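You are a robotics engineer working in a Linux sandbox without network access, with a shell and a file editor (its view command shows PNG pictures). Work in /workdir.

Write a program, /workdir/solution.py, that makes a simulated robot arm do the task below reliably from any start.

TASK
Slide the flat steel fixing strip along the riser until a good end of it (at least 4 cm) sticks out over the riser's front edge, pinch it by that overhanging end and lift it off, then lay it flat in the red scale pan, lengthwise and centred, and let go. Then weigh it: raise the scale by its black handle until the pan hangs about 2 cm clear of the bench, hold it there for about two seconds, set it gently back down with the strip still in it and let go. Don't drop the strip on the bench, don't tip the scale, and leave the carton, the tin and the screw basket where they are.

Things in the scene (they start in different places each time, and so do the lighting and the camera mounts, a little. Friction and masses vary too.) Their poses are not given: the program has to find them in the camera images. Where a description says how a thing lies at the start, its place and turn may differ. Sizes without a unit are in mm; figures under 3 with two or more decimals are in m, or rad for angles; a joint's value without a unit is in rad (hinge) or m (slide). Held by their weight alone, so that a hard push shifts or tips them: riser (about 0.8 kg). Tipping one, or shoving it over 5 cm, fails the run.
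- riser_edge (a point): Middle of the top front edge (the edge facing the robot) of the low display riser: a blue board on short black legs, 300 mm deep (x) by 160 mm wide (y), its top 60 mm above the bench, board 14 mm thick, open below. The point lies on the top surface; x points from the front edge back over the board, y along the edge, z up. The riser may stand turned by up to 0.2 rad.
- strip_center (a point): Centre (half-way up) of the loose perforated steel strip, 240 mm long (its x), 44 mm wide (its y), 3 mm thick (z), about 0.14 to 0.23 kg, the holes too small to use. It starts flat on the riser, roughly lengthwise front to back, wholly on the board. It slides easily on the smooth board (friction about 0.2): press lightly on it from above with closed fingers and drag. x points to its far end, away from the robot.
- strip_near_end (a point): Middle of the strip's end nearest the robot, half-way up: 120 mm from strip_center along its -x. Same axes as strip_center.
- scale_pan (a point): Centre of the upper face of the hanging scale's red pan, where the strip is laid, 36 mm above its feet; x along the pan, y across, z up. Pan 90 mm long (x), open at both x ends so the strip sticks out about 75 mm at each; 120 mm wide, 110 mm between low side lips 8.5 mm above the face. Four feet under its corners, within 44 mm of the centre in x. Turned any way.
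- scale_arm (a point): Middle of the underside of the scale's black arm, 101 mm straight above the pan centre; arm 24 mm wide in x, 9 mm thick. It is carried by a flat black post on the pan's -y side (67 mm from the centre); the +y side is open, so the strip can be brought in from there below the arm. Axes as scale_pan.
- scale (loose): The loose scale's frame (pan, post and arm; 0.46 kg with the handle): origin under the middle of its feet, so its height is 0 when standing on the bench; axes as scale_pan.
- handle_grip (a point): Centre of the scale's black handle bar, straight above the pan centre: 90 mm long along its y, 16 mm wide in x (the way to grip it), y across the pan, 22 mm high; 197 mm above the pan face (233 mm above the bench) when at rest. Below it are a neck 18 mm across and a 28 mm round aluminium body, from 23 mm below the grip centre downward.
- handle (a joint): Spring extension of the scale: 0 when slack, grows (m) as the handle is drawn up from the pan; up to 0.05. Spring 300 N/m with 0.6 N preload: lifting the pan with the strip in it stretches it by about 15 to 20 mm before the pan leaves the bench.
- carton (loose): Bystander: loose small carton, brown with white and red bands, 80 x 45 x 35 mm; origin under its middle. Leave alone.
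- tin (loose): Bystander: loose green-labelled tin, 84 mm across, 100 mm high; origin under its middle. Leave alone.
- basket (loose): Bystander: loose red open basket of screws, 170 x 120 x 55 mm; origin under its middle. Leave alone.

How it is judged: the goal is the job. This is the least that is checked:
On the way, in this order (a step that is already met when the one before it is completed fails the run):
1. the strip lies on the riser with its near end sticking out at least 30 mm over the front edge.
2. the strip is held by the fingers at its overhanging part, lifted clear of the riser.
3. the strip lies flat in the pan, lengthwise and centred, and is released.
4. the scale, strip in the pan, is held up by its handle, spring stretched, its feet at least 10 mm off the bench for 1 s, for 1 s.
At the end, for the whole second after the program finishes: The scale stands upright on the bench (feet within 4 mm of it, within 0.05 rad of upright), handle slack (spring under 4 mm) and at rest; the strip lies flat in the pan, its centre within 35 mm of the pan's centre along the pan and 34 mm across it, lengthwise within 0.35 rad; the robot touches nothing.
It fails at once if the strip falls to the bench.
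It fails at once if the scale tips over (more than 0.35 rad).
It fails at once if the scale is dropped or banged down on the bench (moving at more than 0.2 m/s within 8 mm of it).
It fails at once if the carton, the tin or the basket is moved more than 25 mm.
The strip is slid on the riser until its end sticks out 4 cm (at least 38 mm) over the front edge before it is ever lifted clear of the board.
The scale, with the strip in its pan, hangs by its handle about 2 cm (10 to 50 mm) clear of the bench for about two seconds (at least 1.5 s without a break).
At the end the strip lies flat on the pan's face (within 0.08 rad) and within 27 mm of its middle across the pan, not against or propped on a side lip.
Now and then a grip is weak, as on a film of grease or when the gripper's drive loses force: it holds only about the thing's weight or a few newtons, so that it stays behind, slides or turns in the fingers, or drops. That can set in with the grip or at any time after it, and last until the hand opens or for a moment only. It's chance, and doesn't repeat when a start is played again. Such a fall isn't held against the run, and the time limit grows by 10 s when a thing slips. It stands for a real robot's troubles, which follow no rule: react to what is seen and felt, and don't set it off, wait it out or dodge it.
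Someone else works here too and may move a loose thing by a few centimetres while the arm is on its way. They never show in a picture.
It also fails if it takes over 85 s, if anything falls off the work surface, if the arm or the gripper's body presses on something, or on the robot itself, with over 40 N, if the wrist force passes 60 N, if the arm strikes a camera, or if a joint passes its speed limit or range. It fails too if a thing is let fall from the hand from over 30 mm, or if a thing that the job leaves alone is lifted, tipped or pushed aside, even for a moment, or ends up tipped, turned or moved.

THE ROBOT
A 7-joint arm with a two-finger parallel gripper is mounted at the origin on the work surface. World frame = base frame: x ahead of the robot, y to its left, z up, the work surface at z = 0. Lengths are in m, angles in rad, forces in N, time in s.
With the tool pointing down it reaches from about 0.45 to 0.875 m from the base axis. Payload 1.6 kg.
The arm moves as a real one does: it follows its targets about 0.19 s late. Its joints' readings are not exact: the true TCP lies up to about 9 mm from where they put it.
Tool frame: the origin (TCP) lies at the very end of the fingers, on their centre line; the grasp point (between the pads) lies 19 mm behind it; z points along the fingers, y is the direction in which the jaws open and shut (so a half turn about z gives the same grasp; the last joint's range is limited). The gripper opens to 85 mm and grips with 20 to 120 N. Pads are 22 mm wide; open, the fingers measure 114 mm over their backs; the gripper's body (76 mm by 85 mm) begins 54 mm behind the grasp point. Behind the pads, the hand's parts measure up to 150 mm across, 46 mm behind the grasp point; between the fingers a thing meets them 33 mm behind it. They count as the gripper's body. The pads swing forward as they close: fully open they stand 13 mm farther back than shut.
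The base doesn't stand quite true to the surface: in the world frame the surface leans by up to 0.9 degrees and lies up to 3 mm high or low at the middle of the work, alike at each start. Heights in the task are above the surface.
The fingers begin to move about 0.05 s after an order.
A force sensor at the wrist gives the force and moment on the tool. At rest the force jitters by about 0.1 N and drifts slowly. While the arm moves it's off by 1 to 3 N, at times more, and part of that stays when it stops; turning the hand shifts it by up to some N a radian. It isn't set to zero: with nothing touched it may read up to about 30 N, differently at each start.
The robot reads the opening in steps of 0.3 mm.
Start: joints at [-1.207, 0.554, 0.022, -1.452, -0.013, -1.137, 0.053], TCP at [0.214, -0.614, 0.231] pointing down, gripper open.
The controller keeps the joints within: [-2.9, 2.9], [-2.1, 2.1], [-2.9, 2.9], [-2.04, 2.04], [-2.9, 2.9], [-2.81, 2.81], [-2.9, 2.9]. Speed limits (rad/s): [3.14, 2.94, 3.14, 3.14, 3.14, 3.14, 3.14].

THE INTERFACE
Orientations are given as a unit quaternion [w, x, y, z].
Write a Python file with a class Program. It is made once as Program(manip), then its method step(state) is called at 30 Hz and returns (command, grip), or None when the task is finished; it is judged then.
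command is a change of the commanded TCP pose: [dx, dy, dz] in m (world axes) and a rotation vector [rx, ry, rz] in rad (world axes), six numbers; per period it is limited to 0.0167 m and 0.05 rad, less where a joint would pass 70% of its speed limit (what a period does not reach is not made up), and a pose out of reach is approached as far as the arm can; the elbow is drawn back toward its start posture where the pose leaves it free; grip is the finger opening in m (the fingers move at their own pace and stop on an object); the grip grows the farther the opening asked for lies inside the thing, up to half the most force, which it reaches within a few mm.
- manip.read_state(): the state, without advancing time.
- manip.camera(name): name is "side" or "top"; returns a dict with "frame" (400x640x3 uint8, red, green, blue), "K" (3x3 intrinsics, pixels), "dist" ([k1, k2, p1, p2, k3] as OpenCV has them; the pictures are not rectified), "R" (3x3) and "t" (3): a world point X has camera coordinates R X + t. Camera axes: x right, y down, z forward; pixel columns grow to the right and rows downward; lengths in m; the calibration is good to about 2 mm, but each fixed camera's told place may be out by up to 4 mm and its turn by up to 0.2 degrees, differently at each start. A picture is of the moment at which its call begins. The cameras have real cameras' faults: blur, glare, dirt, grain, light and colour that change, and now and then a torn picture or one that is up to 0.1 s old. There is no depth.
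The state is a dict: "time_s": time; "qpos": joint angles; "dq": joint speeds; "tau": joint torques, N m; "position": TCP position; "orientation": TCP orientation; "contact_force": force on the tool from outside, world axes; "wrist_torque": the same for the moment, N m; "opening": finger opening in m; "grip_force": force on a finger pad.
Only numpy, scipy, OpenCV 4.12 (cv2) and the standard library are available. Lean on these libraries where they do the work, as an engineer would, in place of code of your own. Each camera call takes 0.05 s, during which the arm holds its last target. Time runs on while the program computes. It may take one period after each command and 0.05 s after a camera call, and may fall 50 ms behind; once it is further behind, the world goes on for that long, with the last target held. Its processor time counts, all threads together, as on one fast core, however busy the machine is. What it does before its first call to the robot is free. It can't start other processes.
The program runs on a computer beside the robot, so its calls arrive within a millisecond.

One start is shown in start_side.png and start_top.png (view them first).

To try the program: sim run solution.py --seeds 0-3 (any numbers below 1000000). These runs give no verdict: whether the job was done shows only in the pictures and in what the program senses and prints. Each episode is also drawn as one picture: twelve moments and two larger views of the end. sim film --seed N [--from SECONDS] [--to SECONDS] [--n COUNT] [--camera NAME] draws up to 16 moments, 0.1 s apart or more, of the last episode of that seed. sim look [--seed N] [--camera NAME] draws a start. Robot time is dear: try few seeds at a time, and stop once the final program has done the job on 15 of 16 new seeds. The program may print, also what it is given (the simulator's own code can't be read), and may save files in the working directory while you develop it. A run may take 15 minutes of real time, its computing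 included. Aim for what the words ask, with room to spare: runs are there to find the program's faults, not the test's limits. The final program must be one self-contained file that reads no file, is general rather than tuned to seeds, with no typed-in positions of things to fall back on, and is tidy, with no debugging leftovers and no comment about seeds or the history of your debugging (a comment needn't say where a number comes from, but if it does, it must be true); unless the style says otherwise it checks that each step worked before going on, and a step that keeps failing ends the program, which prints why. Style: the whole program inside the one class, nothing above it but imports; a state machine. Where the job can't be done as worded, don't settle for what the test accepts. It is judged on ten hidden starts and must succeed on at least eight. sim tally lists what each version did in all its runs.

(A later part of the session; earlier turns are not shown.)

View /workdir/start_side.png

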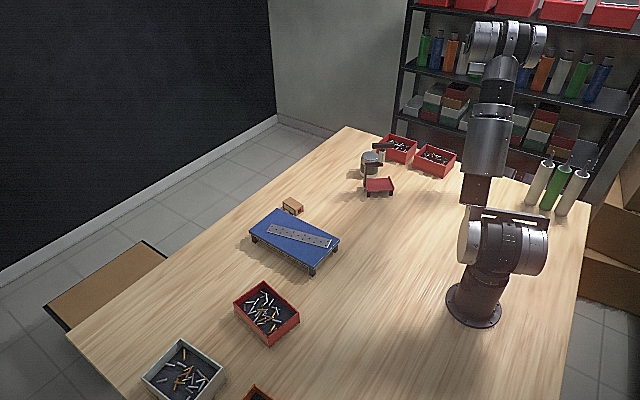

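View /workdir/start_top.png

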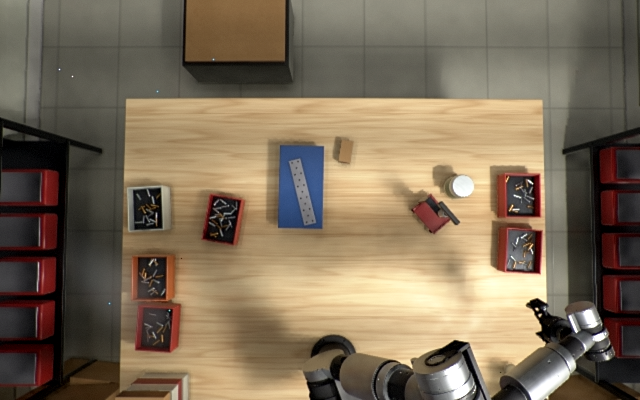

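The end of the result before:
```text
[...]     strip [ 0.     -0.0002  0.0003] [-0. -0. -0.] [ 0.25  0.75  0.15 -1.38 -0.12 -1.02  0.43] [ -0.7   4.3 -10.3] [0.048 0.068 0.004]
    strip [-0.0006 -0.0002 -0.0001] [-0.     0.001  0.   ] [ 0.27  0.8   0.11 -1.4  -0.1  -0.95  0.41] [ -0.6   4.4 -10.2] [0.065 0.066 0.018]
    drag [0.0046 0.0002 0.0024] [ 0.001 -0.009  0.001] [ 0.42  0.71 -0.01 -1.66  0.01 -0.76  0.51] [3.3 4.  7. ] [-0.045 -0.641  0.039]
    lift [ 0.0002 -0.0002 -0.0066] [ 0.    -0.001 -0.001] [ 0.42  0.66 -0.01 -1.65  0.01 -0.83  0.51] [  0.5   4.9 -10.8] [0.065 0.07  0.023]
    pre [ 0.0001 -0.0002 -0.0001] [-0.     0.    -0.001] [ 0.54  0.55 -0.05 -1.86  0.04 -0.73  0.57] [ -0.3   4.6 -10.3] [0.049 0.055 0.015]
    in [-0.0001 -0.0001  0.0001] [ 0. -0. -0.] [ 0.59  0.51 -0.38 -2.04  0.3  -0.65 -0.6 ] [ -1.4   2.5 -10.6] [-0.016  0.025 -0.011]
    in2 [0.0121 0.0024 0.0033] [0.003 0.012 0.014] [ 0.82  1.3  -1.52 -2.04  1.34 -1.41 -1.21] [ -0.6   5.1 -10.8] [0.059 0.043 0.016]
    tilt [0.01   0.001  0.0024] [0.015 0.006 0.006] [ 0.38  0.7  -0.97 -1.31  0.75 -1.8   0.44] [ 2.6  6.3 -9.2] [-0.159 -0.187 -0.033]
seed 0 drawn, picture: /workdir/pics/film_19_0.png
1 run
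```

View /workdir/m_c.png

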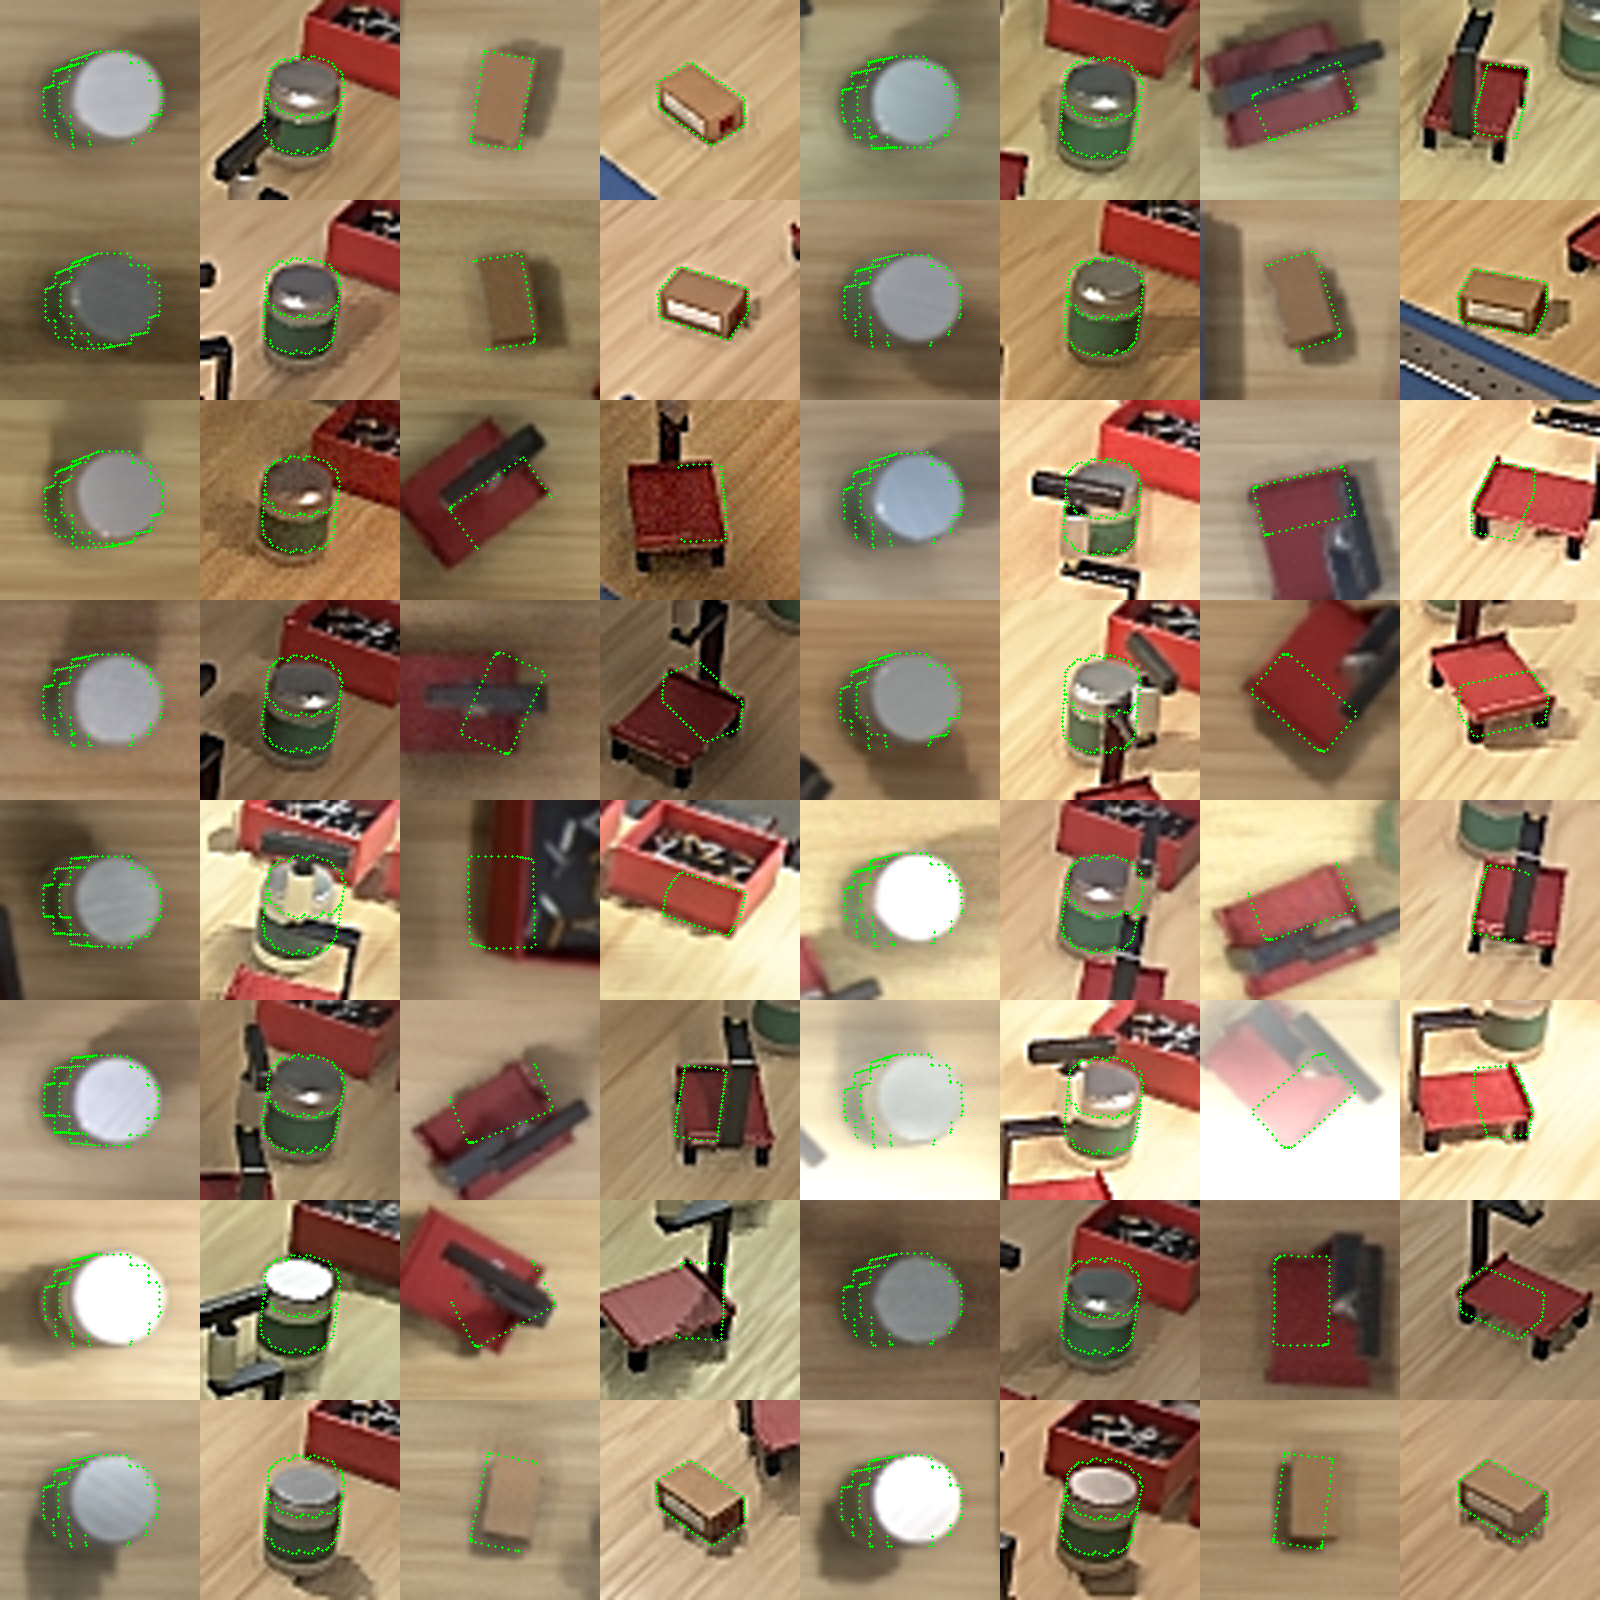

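View /workdir/pics/film_19_0.png

```bash
cd /workdir; cat > a.py <<'E'
import pickle,numpy as np,cv2
np.set_printoptions(precision=4,suppress=True,linewidth=170)
log,pics=pickle.load(open('data/exp.pkl','rb'))
for i,l in enumerate(log):
    if (l['tag']=='touch' and l['cmd'][2]<.07 and i%2==0) or (l['tag']=='drag' and i%4==0) or (l['tag']=='strip' and i%6==0): print(l['tag'],round(l['time_s'],2),l['cmd'],l['position']-l['cmd'],l['contact_force'].round(2),l['wrist_torque'].round(3),round(l['opening'],4),round(l['grip_force'],1))
cv2.imwrite('m_a.png',np.vstack([np.hstack([cv2.resize(p[k]['frame'][y:y+280,x:x+300,::-1],None,fx=1.5,fy=1.5) for p in pics[:4]]) for k,x,y in ((1,170,100),(2,200,40))]))
# kinematics by product of exponentials
from scipy.optimize import least_squares
from scipy.spatial.transform import Rotation as Ro
Q=np.array([l['qpos'] for l in log[::8]]);P=np.array([l['position'] for l in log[::8]]);R=Ro.from_quat([l['orientation'] for l in log[::8]],scalar_first=True)
def fk(x,Q,sg):
    r=Ro.identity(len(Q));p=np.zeros((len(Q),3))
    offs=[(0,0,0),(0,0,x[0]),(0,0,0),(x[4],0,x[1]),(x[5],0,0),(x[6],0,x[2]),(x[7],x[8],0)]
    for j in range(7):
        p=p+r.apply(offs[j]); r=r*Ro.from_euler('zy'[j%2],Q[:,j]*sg[j])
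    return p+r.apply([0,0,x[3]]),r
import itertools
best=min(((least_squares(lambda x:(fk(x,Q,(1,1)+sg+(1,))[0]-P).ravel(),np.r_[.3,.4,.4,.25,np.zeros(5)]),sg) for sg in itertools.product((1,-1),repeat=4)),key=lambda a:a[0].cost)
print(best[0].x,best[1],abs(best[0].fun).max())
for s7 in (1,-1): print((fk(best[0].x,Q,(1,1)+best[1]+(s7,))[1].inv()*R).as_rotvec()[::20])
E
python3 a.py
```

View /workdir/m_a.png

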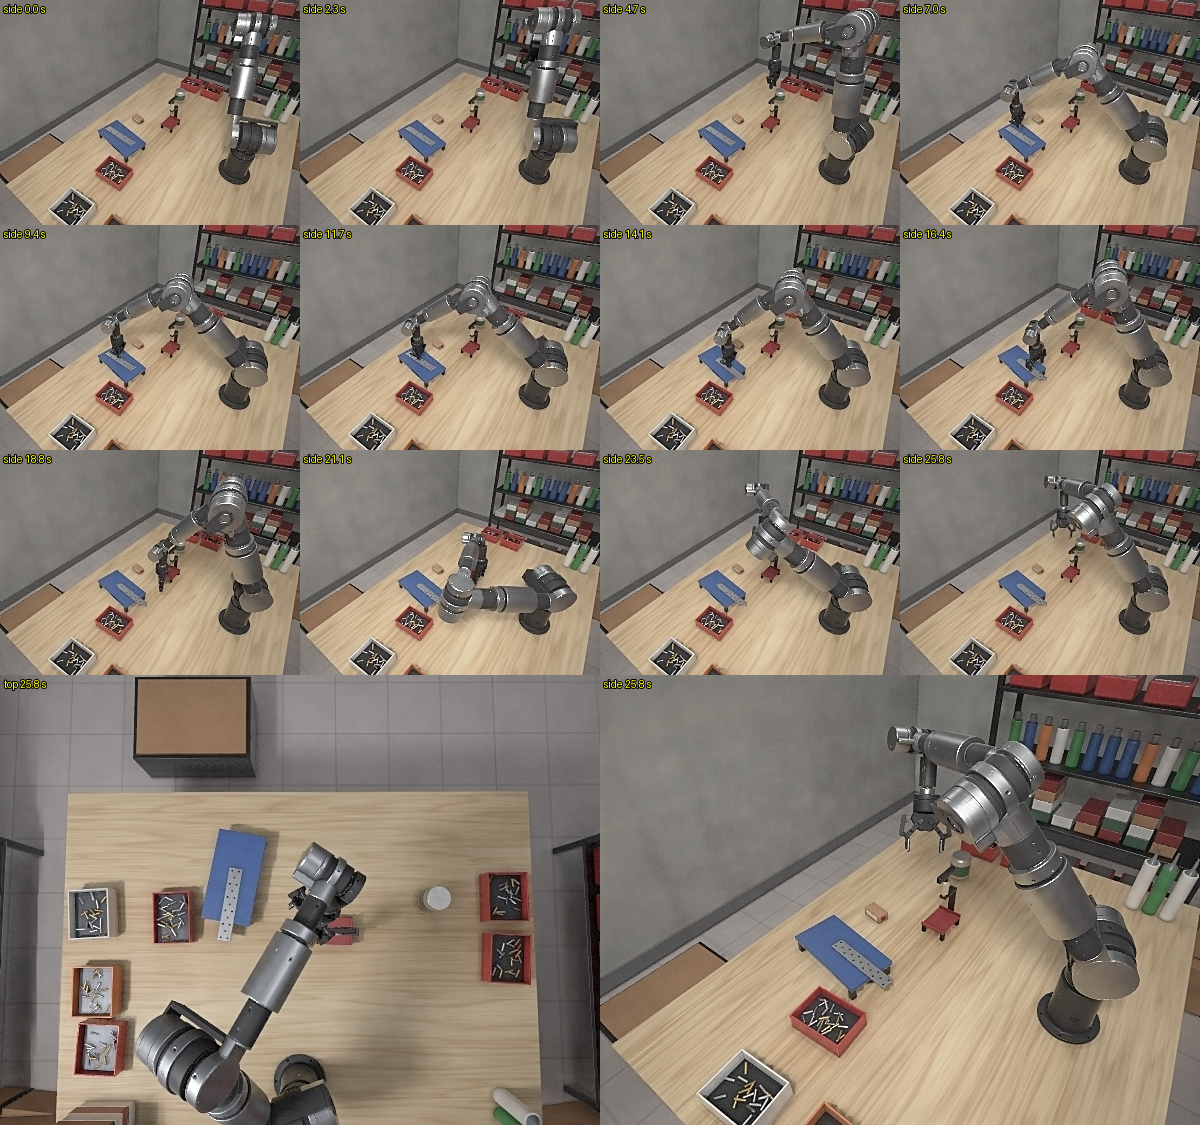

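```text
strip 4.5 [ 0.498  -0.106   0.3267] [-0.0029 -0.0045  0.003 ] [ -0.58   4.26 -10.34] [0.047 0.064 0.024] 0.0659 0.0
strip 4.7 [ 0.5067 -0.0911  0.317 ] [-0.0077 -0.0128  0.0084] [-1.17  3.58 -9.81] [0.052 0.082 0.029] 0.0358 0.0
strip 4.9 [ 0.5206 -0.0675  0.3015] [-0.0116 -0.02    0.0137] [-0.38  3.62 -9.93] [0.026 0.071 0.026] 0.0043 0.0
strip 5.1 [ 0.5389 -0.0365  0.2813] [-0.0157 -0.0269  0.0177] [ -2.19   4.5  -11.4 ] [0.049 0.079 0.027] 0.0 0.0
strip 5.3 [ 0.5603 -0.0001  0.2574] [-0.0193 -0.0327  0.0207] [  0.19   3.72 -11.03] [0.065 0.054 0.024] 0.0 0.0
strip 5.5 [0.5836 0.0394 0.2316] [-0.021  -0.0362  0.0227] [ -1.96   3.47 -10.16] [0.047 0.07  0.026] 0.0 0.0
strip 5.7 [0.6072 0.0796 0.2053] [-0.0214 -0.0369  0.0231] [-0.54  3.84 -9.54] [0.044 0.058 0.034] 0.0 0.0
strip 5.9 [0.6297 0.1178 0.1803] [-0.0206 -0.0343  0.022 ] [-0.94  2.35 -8.99] [0.041 0.079 0.029] 0.0 0.0
strip 6.1 [0.6497 0.1518 0.1581] [-0.0187 -0.0301  0.0193] [-0.24  5.32 -9.65] [0.075 0.058 0.044] 0.0 0.0
strip 6.3 [0.666  0.1793 0.1401] [-0.0157 -0.0243  0.0152] [ -1.99   3.3  -10.26] [0.089 0.059 0.038] 0.0 0.0
strip 6.5 [0.6774 0.1987 0.1274] [-0.011  -0.0172  0.0108] [ -2.1    4.12 -11.  ] [0.059 0.05  0.026] 0.0 0.0
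strip 6.7 [0.6833 0.2087 0.1208] [-0.0057 -0.0094  0.006 ] [ 0.78  4.65 -9.98] [0.069 0.038 0.016] 0.0 0.0
strip 6.9 [0.684 0.21  0.12 ] [-0.001  -0.0026  0.0013] [-0.95  4.52 -9.31] [0.06  0.054 0.036] 0.0 0.0
strip 7.1 [0.684 0.21  0.12 ] [ 0.     -0.0008  0.0008] [ -0.94   4.68 -10.32] [0.058 0.07  0.029] 0.0 0.0
strip 7.3 [0.684 0.21  0.12 ] [ 0.0001 -0.0004  0.0005] [ -0.7    4.47 -10.56] [0.049 0.072 0.005] 0.0 0.0
strip 7.6 [0.684 0.21  0.118] [-0.     -0.0001  0.002 ] [ -0.47   4.41 -10.56] [0.047 0.045 0.015] 0.0 0.0
strip 7.8 [0.684  0.21   0.1045] [0.0007 0.0001 0.0123] [-0.28  5.05 -9.9 ] [0.07  0.056 0.028] 0.0 0.0
strip 8.0 [0.684  0.21   0.0875] [0.0003 0.     0.0147] [ -1.42   4.34 -10.14] [0.073 0.059 0.032] 0.0 0.0
strip 8.2 [0.684 0.21  0.08 ] [-0.0003 -0.0001  0.0064] [ -1.29   4.7  -10.27] [0.052 0.067 0.034] 0.0 0.0
strip 8.4 [0.684 0.21  0.08 ] [-0.0002 -0.0001  0.0006] [ -0.9    4.25 -10.03] [0.056 0.067 0.03 ] 0.0 0.0
strip 8.6 [0.684 0.21  0.08 ] [-0.0004 -0.0001  0.0003] [ -0.69   4.27 -10.25] [0.043 0.062 0.019] 0.0 0.0
strip 8.8 [0.684 0.21  0.08 ] [-0.0006 -0.0002 -0.0001] [ -0.61   4.45 -10.25] [0.065 0.066 0.018] 0.0 0.0
touch 9.93 [0.684  0.21   0.0698] [-0.     -0.      0.0016] [ -1.04   4.34 -10.05] [0.033 0.081 0.023] 0.0 0.0
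touch 10.0 [0.684  0.21   0.0692] [-0.     -0.      0.0017] [ -0.8   4.2 -10.2] [0.05  0.073 0.037] 0.0 0.0
touch 10.07 [0.684  0.21   0.0686] [-0.     -0.      0.0017] [ -0.79   4.45 -10.24] [0.033 0.066 0.038] 0.0 0.0
touch 10.13 [0.684 0.21  0.068] [ 0.     -0.      0.0017] [ -0.3    4.68 -10.43] [0.078 0.058 0.032] 0.0 0.0
touch 10.2 [0.684  0.21   0.0674] [ 0.     -0.      0.0017] [ -0.74   4.57 -10.36] [0.047 0.062 0.008] 0.0 0.0
touch 10.27 [0.684  0.21   0.0668] [0.     0.     0.0017] [ -0.82   4.32 -10.47] [0.046 0.055 0.009] 0.0 0.0
touch 10.33 [0.684  0.21   0.0662] [0.0001 0.     0.0017] [ -0.38   4.32 -10.37] [0.065 0.042 0.022] 0.0 0.0
touch 10.4 [0.684  0.21   0.0656] [0.0001 0.     0.0017] [ -0.82   4.67 -10.1 ] [0.069 0.052 0.022] 0.0 0.0
touch 10.47 [0.684 0.21  0.065] [0.0001 0.     0.0017] [ -0.28   4.92 -10.25] [0.061 0.037 0.03 ] 0.0 0.0
touch 10.53 [0.684  0.21   0.0644] [0.0002 0.     0.0018] [ -0.61   4.56 -10.25] [0.054 0.063 0.032] 0.0 0.0
touch 10.6 [0.684  0.21   0.0638] [0.0002 0.     0.0018] [-0.38  4.49 -9.99] [0.056 0.067 0.02 ] 0.0 0.0
touch 10.67 [0.684  0.21   0.0632] [0.0002 0.0001 0.0018] [-0.22  4.27 -9.77] [0.049 0.042 0.028] 0.0 0.0
touch 10.73 [0.684  0.21   0.0626] [0.0003 0.0001 0.0018] [ -0.59   4.3  -10.16] [0.074 0.063 0.018] 0.0 0.0
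touch 10.8 [0.684 0.21  0.062] [0.0003 0.0001 0.0019] [ -1.01   4.25 -10.02] [0.059 0.065 0.022] 0.0 0.0
touch 10.87 [0.684  0.21   0.0614] [0.0003 0.0001 0.0019] [-1.    4.43 -9.97] [0.062 0.073 0.033] 0.0 0.0
touch 10.93 [0.684  0.21   0.0608] [0.0004 0.0001 0.0019] [ -0.66   4.33 -10.52] [0.07  0.065 0.018] 0.0 0.0
touch 11.0 [0.684  0.21   0.0602] [0.0004 0.0001 0.0019] [ -0.33   4.61 -10.68] [0.058 0.055 0.006] 0.0 0.0
touch 11.07 [0.684  0.21   0.0596] [0.0003 0.0001 0.0019] [-0.51  4.75 -8.61] [0.121 0.022 0.015] 0.0 1.3
touch 11.13 [0.684  0.21   0.0593] [0.0003 0.0001 0.0021] [-2.08  4.6  -1.04] [0.151 0.362 0.029] 0.0 4.7
touch 11.2 [0.684  0.21   0.0593] [0.0003 0.0001 0.0021] [-2.92  4.69 -0.36] [0.113 0.483 0.032] 0.0 5.1
touch 11.27 [0.684  0.21   0.0593] [0.0003 0.0001 0.002 ] [-3.39  4.77  2.2 ] [0.129 0.563 0.027] 0.0 6.4
touch 11.33 [0.684  0.21   0.0593] [0.0003 0.0001 0.002 ] [-3.53  4.65  2.41] [0.123 0.58  0.018] 0.0 6.5
touch 11.4 [0.684  0.21   0.0593] [0.0003 0.0001 0.002 ] [-3.52  4.67  3.24] [0.13  0.553 0.039] 0.0 6.8
touch 11.47 [0.684  0.21   0.0593] [0.0003 0.0001 0.002 ] [-3.43  4.82  3.16] [0.137 0.539 0.017] 0.0 6.9
touch 11.53 [0.684  0.21   0.0593] [0.0003 0.0001 0.002 ] [-3.39  4.73  3.39] [0.138 0.548 0.011] 0.0 6.9
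touch 11.6 [0.684  0.21   0.0593] [0.0003 0.0001 0.002 ] [-3.52  4.79  3.33] [0.148 0.58  0.013] 0.0 7.0
touch 11.67 [0.684  0.21   0.0593] [0.0003 0.0001 0.002 ] [-3.64  4.61  3.47] [0.131 0.59  0.017] 0.0 7.0
touch 11.73 [0.684  0.21   0.0593] [0.0003 0.0001 0.002 ] [-3.39  4.8   3.34] [0.134 0.587 0.025] 0.0 7.0
drag 11.8 [0.684  0.21   0.0593] [0.0004 0.0001 0.002 ] [-3.4   4.82  3.54] [0.138 0.611 0.019] 0.0 7.0
drag 11.93 [0.6829 0.2102 0.0593] [ 0.0014 -0.0001  0.002 ] [-2.92  4.61  2.82] [0.101 0.506 0.011] 0.0 6.7
drag 12.07 [0.6803 0.2105 0.0593] [ 0.0039 -0.0004  0.002 ] [-2.78  3.87  5.92] [-0.001  0.517  0.051] 0.0 8.3
drag 12.2 [0.6765 0.2111 0.0593] [ 0.0077 -0.001   0.002 ] [2.59 3.38 3.33] [-0.106 -0.516  0.028] 0.0 6.8
drag 12.33 [0.6714 0.2118 0.0593] [ 0.0101 -0.0013  0.002 ] [2.62 4.4  4.65] [-0.043 -0.502  0.024] 0.0 7.2
drag 12.47 [0.6651 0.2127 0.0593] [ 0.0117 -0.0015  0.002 ] [2.37 4.67 4.21] [-0.054 -0.52   0.029] 0.0 7.2
drag 12.6 [0.658  0.2137 0.0593] [ 0.013  -0.0017  0.0021] [3.08 4.6  4.55] [-0.05  -0.527  0.035] 0.0 7.3
drag 12.73 [0.6501 0.2149 0.0593] [ 0.0142 -0.0018  0.0021] [2.32 3.58 4.63] [-0.041 -0.537  0.032] 0.0 7.4
drag 12.87 [0.6417 0.2161 0.0593] [ 0.015  -0.0018  0.0021] [2.35 3.64 4.59] [-0.058 -0.532  0.027] 0.0 7.5
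drag 13.0 [0.6331 0.2173 0.0593] [ 0.0156 -0.0019  0.0021] [3.09 3.39 4.98] [-0.049 -0.553  0.02 ] 0.0 7.6
drag 13.13 [0.6244 0.2186 0.0593] [ 0.0158 -0.0018  0.0022] [2.68 3.69 5.46] [-0.063 -0.539  0.02 ] 0.0 7.7
drag 13.27 [0.6159 0.2198 0.0593] [ 0.0157 -0.0018  0.0022] [2.14 4.33 4.88] [-0.072 -0.548  0.021] 0.0 7.8
drag 13.4 [0.6079 0.221  0.0593] [ 0.0153 -0.0017  0.0022] [2.8  4.15 5.37] [-0.055 -0.539  0.018] 0.0 8.0
drag 13.53 [0.6006 0.222  0.0593] [ 0.0145 -0.0015  0.0023] [2.73 5.16 5.14] [-0.036 -0.583  0.018] 0.0 8.1
drag 13.67 [0.5941 0.223  0.0593] [ 0.0135 -0.0013  0.0023] [3.21 4.17 6.01] [-0.032 -0.588  0.032] 0.0 8.2
drag 13.8 [0.5887 0.2237 0.0593] [ 0.0122 -0.001   0.0023] [2.72 3.32 6.93] [-0.043 -0.591  0.023] 0.0 8.3
drag 13.93 [0.5845 0.2244 0.0593] [ 0.0107 -0.0008  0.0024] [2.32 3.7  6.46] [-0.059 -0.581  0.011] 0.0 8.4
drag 14.07 [0.5816 0.2248 0.0593] [ 0.009  -0.0005  0.0024] [3.11 4.68 6.94] [-0.041 -0.594  0.027] 0.0 8.5
drag 14.2 [0.5802 0.225  0.0593] [ 0.0071 -0.0002  0.0024] [3.11 4.17 6.7 ] [-0.051 -0.578  0.029] 0.0 8.5
drag 14.33 [0.58   0.225  0.0593] [0.0054 0.0001 0.0024] [3.07 4.06 6.84] [-0.062 -0.601  0.017] 0.0 8.6
drag 14.47 [0.58   0.225  0.0593] [0.0047 0.0002 0.0024] [3.34 3.8  7.07] [-0.066 -0.625  0.027] 0.0 8.7
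drag 14.6 [0.58   0.225  0.0593] [0.0046 0.0002 0.0024] [3.35 4.07 7.29] [-0.034 -0.642  0.01 ] 0.0 8.8
drag 14.73 [0.58   0.225  0.0593] [0.0046 0.0002 0.0024] [3.42 3.9  7.21] [-0.044 -0.635  0.01 ] 0.0 8.8
drag 14.87 [0.58   0.225  0.0593] [0.0046 0.0002 0.0024] [3.26 4.03 7.01] [-0.045 -0.641  0.039] 0.0 8.8
[ 0.491   0.5866  0.4271  0.5362  0.0032  0.1286 -0.0824  0.0259 -0.0301] (1, -1, 1, -1) 0.04007194840123712
[[ 0.     -0.      3.1414]
 [ 0.     -0.      3.1414]
 [ 0.      0.      3.1414]
 [ 0.      0.      3.1414]
 [-0.      0.      3.1414]]
[[-0.      0.     -3.0362]
 [-0.     -0.     -2.9317]
 [-0.     -0.     -2.3702]
 [ 0.     -0.     -2.0772]
 [ 0.      0.      0.7325]]
```

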